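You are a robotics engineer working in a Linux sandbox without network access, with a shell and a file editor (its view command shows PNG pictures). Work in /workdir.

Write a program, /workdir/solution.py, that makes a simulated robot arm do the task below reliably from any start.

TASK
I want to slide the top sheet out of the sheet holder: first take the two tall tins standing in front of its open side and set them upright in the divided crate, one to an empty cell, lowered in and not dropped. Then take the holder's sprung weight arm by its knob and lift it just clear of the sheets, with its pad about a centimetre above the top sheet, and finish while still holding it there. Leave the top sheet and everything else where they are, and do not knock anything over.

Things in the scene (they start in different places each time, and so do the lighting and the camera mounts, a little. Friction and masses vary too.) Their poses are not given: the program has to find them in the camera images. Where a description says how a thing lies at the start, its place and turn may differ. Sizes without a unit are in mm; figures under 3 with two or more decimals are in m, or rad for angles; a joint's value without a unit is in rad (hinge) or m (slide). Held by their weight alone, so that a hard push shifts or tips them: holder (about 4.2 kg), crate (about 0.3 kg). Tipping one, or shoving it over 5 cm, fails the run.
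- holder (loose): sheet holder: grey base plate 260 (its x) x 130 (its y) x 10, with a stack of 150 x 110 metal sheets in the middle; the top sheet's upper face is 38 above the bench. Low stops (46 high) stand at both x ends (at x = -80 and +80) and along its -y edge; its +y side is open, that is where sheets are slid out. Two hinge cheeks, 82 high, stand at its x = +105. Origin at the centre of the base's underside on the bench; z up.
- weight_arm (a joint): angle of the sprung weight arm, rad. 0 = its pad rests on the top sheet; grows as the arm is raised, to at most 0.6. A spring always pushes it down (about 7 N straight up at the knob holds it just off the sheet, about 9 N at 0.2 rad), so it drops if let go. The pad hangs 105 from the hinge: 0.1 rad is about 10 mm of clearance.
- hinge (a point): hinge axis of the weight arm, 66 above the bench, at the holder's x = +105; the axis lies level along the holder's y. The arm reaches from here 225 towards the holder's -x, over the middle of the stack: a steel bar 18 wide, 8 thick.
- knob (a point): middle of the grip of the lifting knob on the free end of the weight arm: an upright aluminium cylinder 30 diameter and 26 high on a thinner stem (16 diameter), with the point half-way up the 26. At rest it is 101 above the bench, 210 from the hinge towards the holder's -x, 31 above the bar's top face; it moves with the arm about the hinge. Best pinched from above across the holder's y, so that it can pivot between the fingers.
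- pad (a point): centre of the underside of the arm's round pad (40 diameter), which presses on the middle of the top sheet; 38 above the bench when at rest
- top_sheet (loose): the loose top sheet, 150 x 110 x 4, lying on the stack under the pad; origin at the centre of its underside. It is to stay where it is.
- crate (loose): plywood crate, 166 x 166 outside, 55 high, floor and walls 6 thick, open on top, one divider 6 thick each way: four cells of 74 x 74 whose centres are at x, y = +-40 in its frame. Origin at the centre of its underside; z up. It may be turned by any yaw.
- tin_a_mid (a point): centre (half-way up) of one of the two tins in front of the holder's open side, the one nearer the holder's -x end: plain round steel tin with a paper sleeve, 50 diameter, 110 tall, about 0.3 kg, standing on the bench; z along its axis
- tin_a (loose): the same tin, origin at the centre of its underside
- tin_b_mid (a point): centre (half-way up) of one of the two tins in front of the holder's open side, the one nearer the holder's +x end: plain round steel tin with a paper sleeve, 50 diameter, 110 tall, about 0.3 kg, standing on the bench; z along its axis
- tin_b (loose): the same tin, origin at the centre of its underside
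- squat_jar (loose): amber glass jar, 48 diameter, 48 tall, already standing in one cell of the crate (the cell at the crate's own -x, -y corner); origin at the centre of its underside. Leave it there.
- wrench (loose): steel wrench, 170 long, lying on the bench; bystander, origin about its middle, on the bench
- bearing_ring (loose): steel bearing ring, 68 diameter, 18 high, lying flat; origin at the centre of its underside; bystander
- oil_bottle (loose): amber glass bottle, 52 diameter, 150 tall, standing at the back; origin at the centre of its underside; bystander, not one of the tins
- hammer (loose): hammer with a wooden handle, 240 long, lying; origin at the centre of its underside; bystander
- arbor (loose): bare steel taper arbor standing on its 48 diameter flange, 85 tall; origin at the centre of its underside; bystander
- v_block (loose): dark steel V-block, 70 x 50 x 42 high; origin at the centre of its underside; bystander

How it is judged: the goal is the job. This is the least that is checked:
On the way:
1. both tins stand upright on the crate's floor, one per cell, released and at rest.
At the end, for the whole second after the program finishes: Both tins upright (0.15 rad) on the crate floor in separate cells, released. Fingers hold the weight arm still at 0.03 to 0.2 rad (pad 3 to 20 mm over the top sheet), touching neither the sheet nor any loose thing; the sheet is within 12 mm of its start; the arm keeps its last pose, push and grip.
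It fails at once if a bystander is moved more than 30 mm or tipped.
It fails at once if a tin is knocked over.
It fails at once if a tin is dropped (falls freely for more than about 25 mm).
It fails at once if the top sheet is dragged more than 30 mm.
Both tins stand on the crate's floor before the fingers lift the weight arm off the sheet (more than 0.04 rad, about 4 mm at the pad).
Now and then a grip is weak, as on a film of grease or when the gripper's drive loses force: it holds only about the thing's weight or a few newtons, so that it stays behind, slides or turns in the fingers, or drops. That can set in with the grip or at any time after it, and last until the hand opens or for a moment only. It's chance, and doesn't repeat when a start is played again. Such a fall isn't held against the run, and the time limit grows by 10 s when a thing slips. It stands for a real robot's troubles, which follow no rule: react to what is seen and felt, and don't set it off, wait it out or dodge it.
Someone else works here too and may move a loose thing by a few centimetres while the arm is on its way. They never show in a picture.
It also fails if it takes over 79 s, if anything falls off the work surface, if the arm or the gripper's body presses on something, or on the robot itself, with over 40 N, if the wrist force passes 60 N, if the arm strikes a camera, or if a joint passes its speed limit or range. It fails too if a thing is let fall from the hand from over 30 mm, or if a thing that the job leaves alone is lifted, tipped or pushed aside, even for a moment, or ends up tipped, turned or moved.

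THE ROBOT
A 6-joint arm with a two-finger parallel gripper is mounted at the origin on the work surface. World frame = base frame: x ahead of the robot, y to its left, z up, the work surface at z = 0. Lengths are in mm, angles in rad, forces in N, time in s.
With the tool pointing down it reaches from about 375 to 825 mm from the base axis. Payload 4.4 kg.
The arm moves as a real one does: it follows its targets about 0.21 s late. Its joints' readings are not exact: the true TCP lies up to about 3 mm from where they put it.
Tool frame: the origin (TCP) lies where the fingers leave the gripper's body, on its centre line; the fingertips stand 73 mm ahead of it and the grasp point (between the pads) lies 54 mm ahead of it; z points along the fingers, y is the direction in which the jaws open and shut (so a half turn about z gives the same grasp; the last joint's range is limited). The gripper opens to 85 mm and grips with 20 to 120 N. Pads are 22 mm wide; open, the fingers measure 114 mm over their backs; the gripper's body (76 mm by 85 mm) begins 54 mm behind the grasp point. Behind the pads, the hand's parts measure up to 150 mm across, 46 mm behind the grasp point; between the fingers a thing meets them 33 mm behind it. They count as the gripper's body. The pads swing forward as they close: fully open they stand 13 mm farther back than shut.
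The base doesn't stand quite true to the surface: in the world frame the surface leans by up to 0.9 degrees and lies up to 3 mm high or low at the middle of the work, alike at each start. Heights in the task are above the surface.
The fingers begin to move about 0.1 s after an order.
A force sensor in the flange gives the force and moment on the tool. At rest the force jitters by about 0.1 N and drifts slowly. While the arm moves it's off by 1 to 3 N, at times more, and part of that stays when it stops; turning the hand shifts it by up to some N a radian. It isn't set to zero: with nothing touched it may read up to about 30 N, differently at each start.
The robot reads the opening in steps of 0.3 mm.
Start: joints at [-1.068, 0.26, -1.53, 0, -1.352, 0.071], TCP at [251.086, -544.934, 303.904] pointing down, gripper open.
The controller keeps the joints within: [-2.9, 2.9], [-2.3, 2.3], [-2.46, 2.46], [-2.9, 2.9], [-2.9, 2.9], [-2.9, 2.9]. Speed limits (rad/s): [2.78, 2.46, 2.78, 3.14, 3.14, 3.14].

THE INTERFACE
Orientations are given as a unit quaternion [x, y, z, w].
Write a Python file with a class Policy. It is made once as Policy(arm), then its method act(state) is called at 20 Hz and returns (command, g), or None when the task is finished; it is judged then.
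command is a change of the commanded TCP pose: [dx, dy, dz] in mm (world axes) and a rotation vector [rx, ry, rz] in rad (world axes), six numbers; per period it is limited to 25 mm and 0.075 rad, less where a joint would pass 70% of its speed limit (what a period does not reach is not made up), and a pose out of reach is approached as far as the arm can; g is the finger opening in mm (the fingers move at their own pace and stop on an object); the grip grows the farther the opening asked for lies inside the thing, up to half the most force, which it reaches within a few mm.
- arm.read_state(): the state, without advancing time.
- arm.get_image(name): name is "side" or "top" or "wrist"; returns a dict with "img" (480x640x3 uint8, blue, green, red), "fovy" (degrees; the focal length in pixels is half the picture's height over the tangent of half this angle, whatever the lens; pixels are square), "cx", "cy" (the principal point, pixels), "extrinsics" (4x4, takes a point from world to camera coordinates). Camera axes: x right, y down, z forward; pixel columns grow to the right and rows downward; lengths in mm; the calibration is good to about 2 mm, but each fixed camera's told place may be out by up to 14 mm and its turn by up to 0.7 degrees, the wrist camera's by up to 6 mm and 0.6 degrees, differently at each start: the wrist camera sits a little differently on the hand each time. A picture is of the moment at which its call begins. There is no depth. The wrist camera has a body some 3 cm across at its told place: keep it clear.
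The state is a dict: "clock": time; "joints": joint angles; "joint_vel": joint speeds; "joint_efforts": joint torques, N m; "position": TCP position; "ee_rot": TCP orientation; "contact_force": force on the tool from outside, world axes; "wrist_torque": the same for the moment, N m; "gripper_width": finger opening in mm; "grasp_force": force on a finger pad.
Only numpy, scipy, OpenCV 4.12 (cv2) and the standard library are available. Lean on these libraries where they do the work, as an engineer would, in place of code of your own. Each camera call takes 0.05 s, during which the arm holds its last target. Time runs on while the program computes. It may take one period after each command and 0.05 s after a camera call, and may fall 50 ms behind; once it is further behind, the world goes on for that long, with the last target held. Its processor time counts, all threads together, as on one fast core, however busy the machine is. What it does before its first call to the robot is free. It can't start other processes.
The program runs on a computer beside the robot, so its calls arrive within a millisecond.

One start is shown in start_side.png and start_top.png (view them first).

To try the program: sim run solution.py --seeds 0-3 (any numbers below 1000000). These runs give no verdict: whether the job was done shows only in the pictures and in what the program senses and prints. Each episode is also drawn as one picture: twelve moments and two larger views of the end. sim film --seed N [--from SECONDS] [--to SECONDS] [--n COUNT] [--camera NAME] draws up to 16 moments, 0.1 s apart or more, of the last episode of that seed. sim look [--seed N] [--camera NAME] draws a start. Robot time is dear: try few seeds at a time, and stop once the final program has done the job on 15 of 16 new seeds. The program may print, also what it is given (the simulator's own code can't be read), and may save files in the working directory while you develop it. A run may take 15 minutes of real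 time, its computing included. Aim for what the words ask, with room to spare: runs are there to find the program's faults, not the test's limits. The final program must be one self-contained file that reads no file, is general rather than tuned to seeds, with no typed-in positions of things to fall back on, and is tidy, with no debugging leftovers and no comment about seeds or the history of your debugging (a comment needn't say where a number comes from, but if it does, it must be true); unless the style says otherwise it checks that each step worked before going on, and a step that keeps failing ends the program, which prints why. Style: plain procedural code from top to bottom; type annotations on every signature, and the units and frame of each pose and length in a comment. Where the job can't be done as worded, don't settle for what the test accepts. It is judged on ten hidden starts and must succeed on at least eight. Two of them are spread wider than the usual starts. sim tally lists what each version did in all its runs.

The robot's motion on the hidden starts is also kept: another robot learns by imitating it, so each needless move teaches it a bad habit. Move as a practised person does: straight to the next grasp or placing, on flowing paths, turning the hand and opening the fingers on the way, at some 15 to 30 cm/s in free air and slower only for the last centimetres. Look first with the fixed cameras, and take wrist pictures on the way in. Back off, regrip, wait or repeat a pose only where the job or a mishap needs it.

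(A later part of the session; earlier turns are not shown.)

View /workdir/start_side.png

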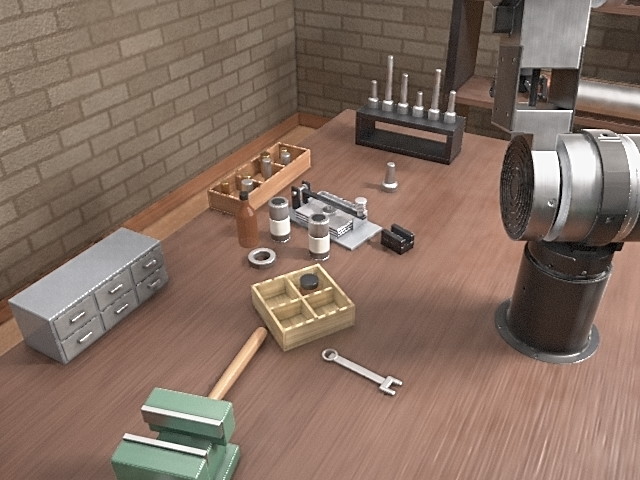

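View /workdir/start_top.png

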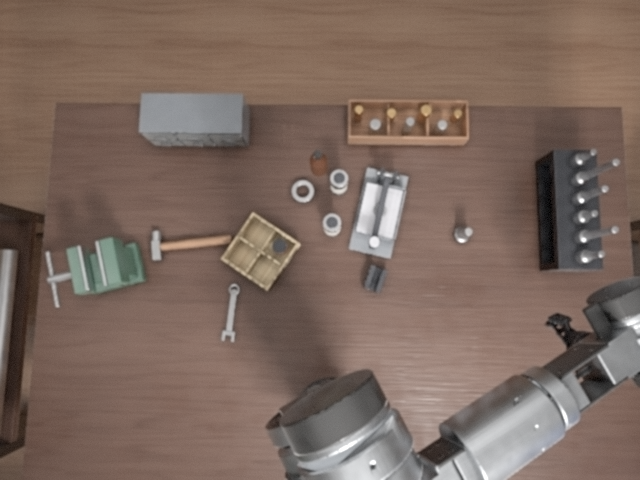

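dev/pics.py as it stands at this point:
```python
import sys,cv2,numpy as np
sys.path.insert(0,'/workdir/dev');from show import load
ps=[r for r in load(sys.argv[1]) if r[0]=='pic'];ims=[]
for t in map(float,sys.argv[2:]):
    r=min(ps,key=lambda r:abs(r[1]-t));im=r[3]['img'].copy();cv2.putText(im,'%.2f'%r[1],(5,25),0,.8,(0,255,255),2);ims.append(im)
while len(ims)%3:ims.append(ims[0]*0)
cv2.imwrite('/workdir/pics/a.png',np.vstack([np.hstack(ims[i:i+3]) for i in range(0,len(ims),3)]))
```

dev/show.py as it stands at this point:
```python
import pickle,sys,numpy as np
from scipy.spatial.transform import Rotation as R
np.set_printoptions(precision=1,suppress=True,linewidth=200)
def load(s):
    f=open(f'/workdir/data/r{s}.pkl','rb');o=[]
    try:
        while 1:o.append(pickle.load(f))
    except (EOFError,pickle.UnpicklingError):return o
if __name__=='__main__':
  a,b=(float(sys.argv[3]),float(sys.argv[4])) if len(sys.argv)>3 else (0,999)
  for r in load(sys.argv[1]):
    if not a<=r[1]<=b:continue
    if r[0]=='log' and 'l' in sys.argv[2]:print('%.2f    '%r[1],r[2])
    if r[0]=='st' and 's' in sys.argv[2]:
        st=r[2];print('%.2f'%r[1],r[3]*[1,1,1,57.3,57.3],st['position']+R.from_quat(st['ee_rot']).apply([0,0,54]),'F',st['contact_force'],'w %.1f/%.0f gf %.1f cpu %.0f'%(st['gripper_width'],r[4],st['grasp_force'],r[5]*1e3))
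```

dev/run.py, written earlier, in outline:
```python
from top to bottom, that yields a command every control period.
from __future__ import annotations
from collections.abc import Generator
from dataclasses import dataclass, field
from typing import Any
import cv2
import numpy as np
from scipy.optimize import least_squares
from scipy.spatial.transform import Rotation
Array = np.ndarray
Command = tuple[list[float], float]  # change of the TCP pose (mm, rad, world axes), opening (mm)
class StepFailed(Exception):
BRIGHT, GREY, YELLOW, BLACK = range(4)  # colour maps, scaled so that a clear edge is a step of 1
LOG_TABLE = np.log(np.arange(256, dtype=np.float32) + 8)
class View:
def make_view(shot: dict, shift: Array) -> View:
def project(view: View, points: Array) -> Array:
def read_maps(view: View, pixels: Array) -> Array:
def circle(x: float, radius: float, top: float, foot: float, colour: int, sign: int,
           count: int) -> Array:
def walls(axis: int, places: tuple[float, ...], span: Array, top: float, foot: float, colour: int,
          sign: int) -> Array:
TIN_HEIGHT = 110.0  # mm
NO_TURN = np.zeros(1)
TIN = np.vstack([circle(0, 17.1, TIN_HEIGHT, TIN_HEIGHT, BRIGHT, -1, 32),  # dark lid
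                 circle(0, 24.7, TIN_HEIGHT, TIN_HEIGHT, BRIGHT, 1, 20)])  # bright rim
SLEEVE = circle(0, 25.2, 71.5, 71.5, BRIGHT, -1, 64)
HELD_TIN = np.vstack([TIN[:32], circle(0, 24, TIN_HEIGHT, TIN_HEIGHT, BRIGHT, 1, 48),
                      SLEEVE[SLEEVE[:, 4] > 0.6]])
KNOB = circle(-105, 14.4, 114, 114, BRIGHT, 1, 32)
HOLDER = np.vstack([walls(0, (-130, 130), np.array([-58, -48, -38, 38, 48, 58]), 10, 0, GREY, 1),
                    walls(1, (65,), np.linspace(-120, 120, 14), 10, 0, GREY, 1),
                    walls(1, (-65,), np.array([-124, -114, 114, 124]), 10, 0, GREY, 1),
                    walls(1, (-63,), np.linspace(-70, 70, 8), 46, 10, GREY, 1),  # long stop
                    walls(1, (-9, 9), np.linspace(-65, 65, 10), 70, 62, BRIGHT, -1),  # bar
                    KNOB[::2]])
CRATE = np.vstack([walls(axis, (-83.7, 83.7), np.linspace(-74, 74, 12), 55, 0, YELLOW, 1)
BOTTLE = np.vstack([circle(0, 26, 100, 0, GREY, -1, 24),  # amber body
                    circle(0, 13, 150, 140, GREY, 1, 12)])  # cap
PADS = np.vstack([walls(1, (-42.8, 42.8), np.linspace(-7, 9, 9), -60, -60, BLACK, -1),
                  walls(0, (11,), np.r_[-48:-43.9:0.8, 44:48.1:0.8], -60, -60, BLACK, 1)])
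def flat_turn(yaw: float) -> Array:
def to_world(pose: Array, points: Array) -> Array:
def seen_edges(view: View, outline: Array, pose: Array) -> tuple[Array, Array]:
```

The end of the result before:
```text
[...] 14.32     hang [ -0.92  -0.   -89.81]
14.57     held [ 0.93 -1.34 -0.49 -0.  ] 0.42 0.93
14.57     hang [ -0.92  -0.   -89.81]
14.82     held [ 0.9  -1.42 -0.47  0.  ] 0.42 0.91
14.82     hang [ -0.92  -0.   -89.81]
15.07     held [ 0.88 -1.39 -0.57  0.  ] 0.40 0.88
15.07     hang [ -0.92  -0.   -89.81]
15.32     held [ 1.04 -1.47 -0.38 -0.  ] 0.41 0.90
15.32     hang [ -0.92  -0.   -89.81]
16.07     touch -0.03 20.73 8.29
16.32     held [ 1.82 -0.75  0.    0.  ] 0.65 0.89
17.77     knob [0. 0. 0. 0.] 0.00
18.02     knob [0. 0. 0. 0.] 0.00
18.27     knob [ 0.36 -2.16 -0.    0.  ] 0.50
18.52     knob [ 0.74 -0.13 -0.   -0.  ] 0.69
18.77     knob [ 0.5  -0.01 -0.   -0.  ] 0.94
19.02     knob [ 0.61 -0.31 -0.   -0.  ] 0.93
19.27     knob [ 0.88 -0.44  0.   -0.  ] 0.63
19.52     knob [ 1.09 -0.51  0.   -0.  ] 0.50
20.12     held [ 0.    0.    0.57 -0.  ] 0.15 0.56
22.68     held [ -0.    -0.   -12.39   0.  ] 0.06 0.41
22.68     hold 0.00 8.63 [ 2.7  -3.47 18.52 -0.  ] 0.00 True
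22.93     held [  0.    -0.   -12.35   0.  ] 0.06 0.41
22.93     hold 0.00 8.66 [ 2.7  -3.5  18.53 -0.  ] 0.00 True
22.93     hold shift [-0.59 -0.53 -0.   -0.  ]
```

```bash
cd /workdir && python3 dev/pics.py 151 20.12 22.93; python3 dev/show.py 151 s 20.1 23 | cut -c1-170 | awk 'NR%3==0'
```

View /workdir/pics/a.png

```text
Traceback (most recent call last):
  File "/workdir/dev/show.py", line 15, in <module>
    st=r[2];print('%.2f'%r[1],r[3]*[1,1,1,57.3,57.3],st['position']+R.from_quat(st['ee_rot']).apply([0,0,54]),'F',st['contact_force'],'w %.1f/%.0f gf %.1f cpu %.0f'%(st['gripper_width'],r[4],st['grasp_force'],r[5]*1e3))
                              ~~~~^~~~~~~~~~~~~~~~~~
ValueError: operands could not be broadcast together with shapes (4,) (5,)
```

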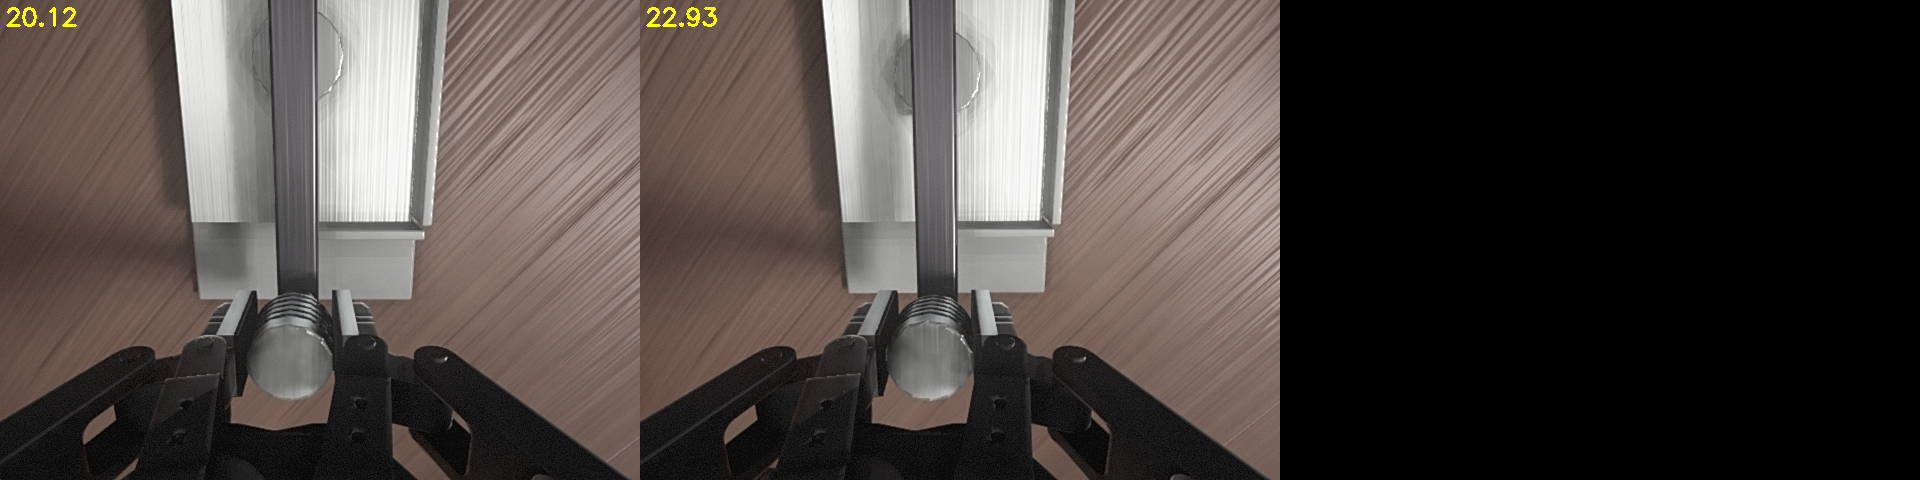

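```bash
cd /workdir && sed -i 's/r\[3\]\*\[1,1,1,57.3,57.3\]/r[3][:4]*[1,1,1,57.3]/' dev/show.py; cat > dev/t14.py <<'E'
import sys;sys.path.insert(0,'dev')
from run import *
from show import load
class A:
    def __init__(s,v):s.v=v
    def read_state(s):return s.v[4]
    def get_image(s,n):return s.v[3]
ims=[]
for s in (151,111,269,194,104,5,13,15,16,18,19,21,23,24,25,26,27,28,29):
    o=load(s);ps=[r for r in o if r[0]=='pic']
    r=Robot(A(ps[1]),None,np.zeros(4));locate_wrist_camera(r)
    ks=[p for p in ps if p[4]['gripper_width']<32]
    hp=[x for x in o if x[0]=='log' and x[2].startswith('follow holder') and float(x[2].split()[-1])>.6][-1][2]
    H=np.array(hp[hp.index('[')+1:hp.index(']')].split(),float)
    r.arm=A(ks[0]);v0,h0=look(r)
    H[3]=h0[3];H[:3]=h0[:3]-flat_turn(H[3])@KNOB_GRIP
    H=search(v0,KNOB,H,disc_grid(4,.5),NO_TURN,1)[0]
    r.arm=A(ks[-1]);v,h=look(r)
    ex=H+np.r_[h[:3]-h0[:3]+flat_turn(H[3])@[1.3,0,0],0]
    off=np.outer(np.arange(6,-25,-1),[0,0,1.])
    print(s,(match(v,KNOB,ex,off,1.)*100).astype(int))
    im=cv2.resize(ks[-1][3]['img'],None,fx=2,fy=2);m=cv2.resize(np.isnan(v.maps[...,0]).astype(np.uint8),None,fx=2,fy=2)>0;im[m,2]=120
    for q in project(v,to_world(ex,KNOB[:,:3]))*2:cv2.circle(im,tuple(q.astype(int)),2,(0,255,0),-1)
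    c=(project(v,to_world(ex,[-105,0,114]))*2).astype(int);ims.append(cv2.getRectSubPix(im,(280,280),(float(c[0]),float(c[1]-20))))
ims.append(ims[0]*0);cv2.imwrite('pics/a.png',np.vstack([np.hstack(ims[i:i+5]) for i in range(0,20,5)]))
E
python3 dev/t14.py; python3 dev/show.py 151 s 20.1 23 | cut -c1-170 | awk 'NR%4==0'
```

View /workdir/pics/a.png

```text
151 [ -4   9  20  26  35  36  21  18  15  13  -4   3  13  -3   3  13   1   6  13   3   4   8   8   8   1  -4 -10  -6  -5  -4  -5]
111 [ -8   8  31  41  37  37  32  26  26  27  16  -2  10   4   1   8  -1  -8  -6 -11  -6   0   0  -4  -7  -5  -7  -7  -7  -6  -8]
269 [ 10  12  24  32  29  38  41  32  23  20   2   0   1  -4   6  10   5  11   7   1   5   3  -1  -2  -7 -15 -16 -12  -9 -10  -9]
194 [ 12  19  32  42  36  45  33  30  24  20  -3   5   6  -5  15   6  -3   7   3   2   6   2  -3  -9 -11 -11 -15 -14 -12  -9  -7]
104 [ 20  20  36  46  40  39  31  24  25  24   3  -1  13  -3   4  13   3   7   4  -2   4   1   0   0  -1  -2  -5  -8  -8 -11  -5]
5 [ 7  0 -1 17 46 49 46 26 12  9 13 25 26 22 23 13 -9 -4  1 -3  8  9 -3 -6 -4 -2  0  0  0 -1 -3]
13 [ 1  3  0 -3 34 44 49 40 20 15  9  8 23 25 23 28 24 -1  9 27  5  9 26 11  9 23 15  8 14  8  0]
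15 [ 11  26  36  41  45  39  28  25   7   9   2   4   2   2  -7  -7  -8  -9  -3  -1   0  -6  -6  -9 -11 -12 -14 -18 -20 -22 -17]
16 [ 12  14  12  17  41  56  51  40  20  10  26  26  23  23   8  -4  11   9  -2  19  19  -4  12   4 -16  -2   0  -4  -2   3   0]
18 [  9  10   4  -7   4  43  47  38  15   2   2  19  22  19  20  16 -15   4  18 -10  11  29  -2  10  18 -18   5  12  12  14  16]
19 [  5   5   7  10  45  50  50  41  23  26  27  24  22  23 -15 -13  11 -11   3  24   7  18  23   4  16  13   6   6   6  -2  -9]
21 [ 0  4  5  1 12 41 40 47 44 19  1  3 29 31 32 32 28  0  1  8 -7 13 22  3  8  6 -5 -2  0  0 -2]
23 [  1  16  17  22  25  45  54  40  19  22  30  26  21  23  -5  -3  17  -4  10  20   1  17  14   0  12   4   9   5   0 -14 -15]
24 [  2  32  37  28  40  42  34  32  28   4   8   7   7   9   5  -6  -8  -7 -10  -5  -5  -6 -13 -11 -14 -14  -7  -8 -12 -18 -19]
25 [ 15   0  13  21  20  44  38  29  29  25 -19   4   3  -9  21   7  -3   9 -13 -17 -10 -20 -19  -5  -6 -15 -21 -22 -22 -24 -25]
26 [  7   8   8   5  25  48  52  42  22   9  19  24  24  22  24  -2  -3  17  -7   4  18   0   3   5 -20  -6   0  -3  -3   1  -5]
27 [ 17  24  23  37  40  30  28  30  27  27  16  -2   6   7   1  13  13   2   4   3   2   0   1   1  -4 -14 -16 -17 -17  -9  -3]
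28 [ 14  21  26  24  29  35  24  22  18  19  -7  -4  17   3  12  20  10  11  17   1  -2  -2   0  -3  -5 -14 -26 -25 -22 -21 -19]
29 [  0   6   4 -13  30  46  49  42  33  12  11  24  25  19  24   4 -10  17   0  -8  23  10  -3  16   0   4  16  19  20  20  14]
20.32 [ 436.7 -226.4  112.5  -50.1] [ 432.5 -224.1  101.6] F [-4.4 -0.7  9.2] w 29.8/29 gf 11.1 cpu 1
20.52 [ 437.4 -227.2  117.7  -50.1] [ 432.  -224.4  104.6] F [ 1.3  0.4 -9. ] w 29.8/28 gf 10.5 cpu 1
20.73 [ 437.7 -228.1  122.8  -50.1] [ 433.1 -225.4  111. ] F [-8.   3.9 -9.5] w 28.9/28 gf 32.8 cpu 1
20.93 [ 436.  -227.8  122.2  -50.1] [ 434.5 -226.7  116.7] F [-5.4  3.7 -9. ] w 28.9/28 gf 32.8 cpu 1
21.12 [ 435.5 -227.7  122.2  -50.1] [ 435.  -227.3  119.1] F [-7.2  6.5 -8.9] w 28.9/28 gf 33.1 cpu 1
21.32 [ 435.5 -227.7  122.2  -50.1] [ 435.1 -227.5  119.9] F [-6.   7.2 -9.4] w 28.9/28 gf 33.1 cpu 1
21.52 [ 435.5 -227.7  122.2  -50.1] [ 435.1 -227.6  120. ] F [-4.4  6.1 -9.5] w 28.9/28 gf 33.1 cpu 1
21.73 [ 435.5 -227.7  122.2  -50.1] [ 435.2 -227.5  120. ] F [-4.3  6.  -9.4] w 28.9/28 gf 33.1 cpu 1
21.93 [ 435.5 -227.7  122.2  -50.1] [ 435.2 -227.6  120. ] F [-4.5  5.9 -9.4] w 28.9/28 gf 33.1 cpu 1
22.12 [ 435.5 -227.7  122.2  -50.1] [ 435.2 -227.6  120. ] F [-4.5  5.9 -9.7] w 28.9/28 gf 33.1 cpu 1
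22.32 [ 435.5 -227.7  122.2  -50.1] [ 435.2 -227.5  120. ] F [-4.4  5.8 -9.5] w 28.9/28 gf 33.1 cpu 1
22.52 [ 435.5 -227.7  122.2  -50.1] [ 435.2 -227.6  120.1] F [-4.5  5.7 -9.3] w 28.9/28 gf 33.1 cpu 1
22.77 [ 435.5 -227.7  122.2  -50.1] [ 435.2 -227.6  120.1] F [-4.3  5.9 -9.6] w 28.9/28 gf 33.1 cpu 1
```

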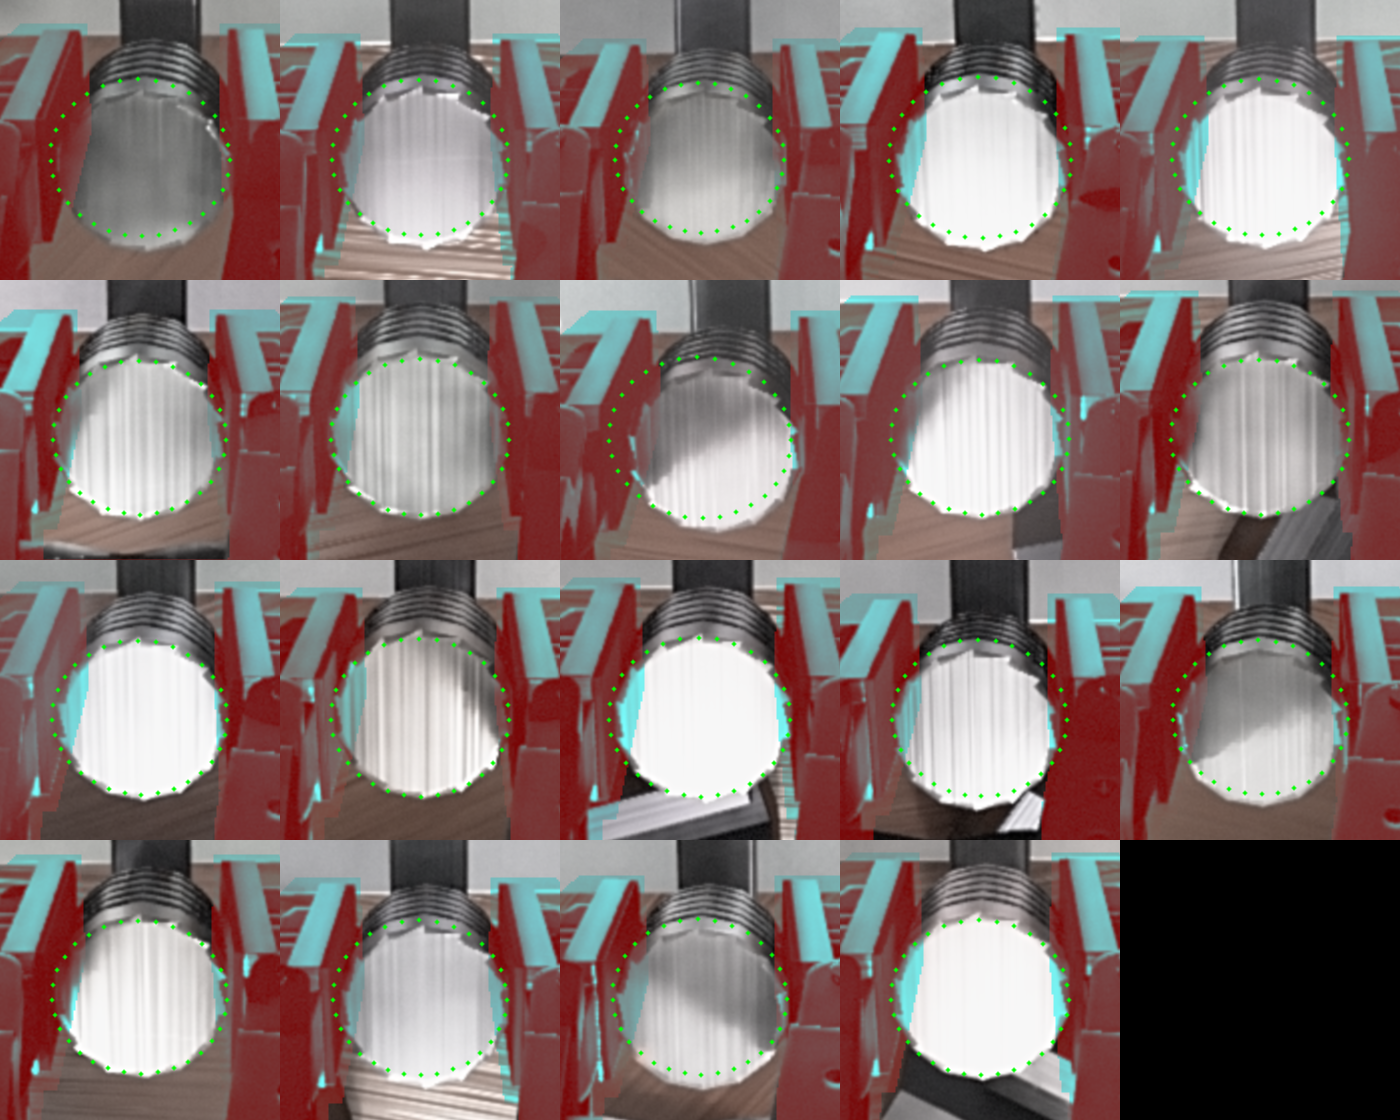

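```bash
cd /workdir && cat > dev/t15.py <<'E'
import sys;sys.path.insert(0,'dev')
from run import *
from show import load
class A:
    def __init__(s,v):s.v=v
    def read_state(s):return s.v[4]
    def get_image(s,n):return s.v[3]
rng=np.random.default_rng(0);res={}
for s in (151,111,269,194,104,5,13,15,16,18,19,21,23,24,25,26,27,28,29):
    o=load(s);ps=[r for r in o if r[0]=='pic']
    r=Robot(A(ps[1]),None,np.zeros(4));locate_wrist_camera(r)
    ks=[p for p in ps if p[4]['gripper_width']<32]
    r.arm=A(ks[0]);v0,h0=look(r);r.arm=A(ks[-1]);v,h=look(r)
    for k in range(8):
        H=h0.copy();H[:3]=h0[:3]-flat_turn(H[3])@KNOB_GRIP+rng.normal(0,1.3,3)
        for m in ('old','lat','lat.3','mid','mid.3','mid1'):
            if m=='old':
                q=find_held(v0,KNOB,H,.05);q=H if q is None else q
            elif m[0]=='l': q=search(v0,KNOB,H,disc_grid(4,.5),NO_TURN,1)[0]
            else:
                H2=H.copy();d=(H[:3]+flat_turn(H[3])@KNOB_GRIP-h0[:3])@flat_turn(H[3])[:,1];H2[:3]-=d*flat_turn(H[3])[:,1]
                q=find_held(v0,KNOB,H2,.05);q=H2 if q is None else q
            for slip in (0,14,20):
                ex=q+np.r_[h[:3]-h0[:3]+flat_turn(H[3])@[1.3,0,0]+[0,0,slip],0]
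                g=find_held(v,KNOB,ex,.3 if '.3' in m else 1 if '1' in m else .05)
                res.setdefault((m,slip),[]).append(np.nan if g is None else ex[2]-g[2])
for k,x in res.items():
    x=np.array(x);print(k,'none',np.isnan(x).sum(),'alarm',(x>5).sum(),'of',len(x),'median %.1f'%np.nanmedian(x))
E
python3 dev/t15.py
```

```text
('old', 0) none 58 alarm 0 of 152 median -1.0
('old', 14) none 58 alarm 94 of 152 median 13.0
('old', 20) none 58 alarm 94 of 152 median 19.0
('lat', 0) none 45 alarm 0 of 152 median -0.5
('lat', 14) none 45 alarm 107 of 152 median 13.5
('lat', 20) none 45 alarm 107 of 152 median 19.5
('lat.3', 0) none 9 alarm 0 of 152 median -1.7
('lat.3', 14) none 9 alarm 143 of 152 median 12.3
('lat.3', 20) none 9 alarm 143 of 152 median 18.3
('mid', 0) none 16 alarm 0 of 152 median -1.0
('mid', 14) none 16 alarm 136 of 152 median 13.0
('mid', 20) none 16 alarm 136 of 152 median 19.0
('mid.3', 0) none 6 alarm 0 of 152 median -1.3
('mid.3', 14) none 6 alarm 145 of 152 median 12.7
('mid.3', 20) none 6 alarm 146 of 152 median 18.7
('mid1', 0) none 3 alarm 0 of 152 median -1.9
('mid1', 14) none 3 alarm 147 of 152 median 12.1
('mid1', 20) none 3 alarm 149 of 152 median 18.1
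```

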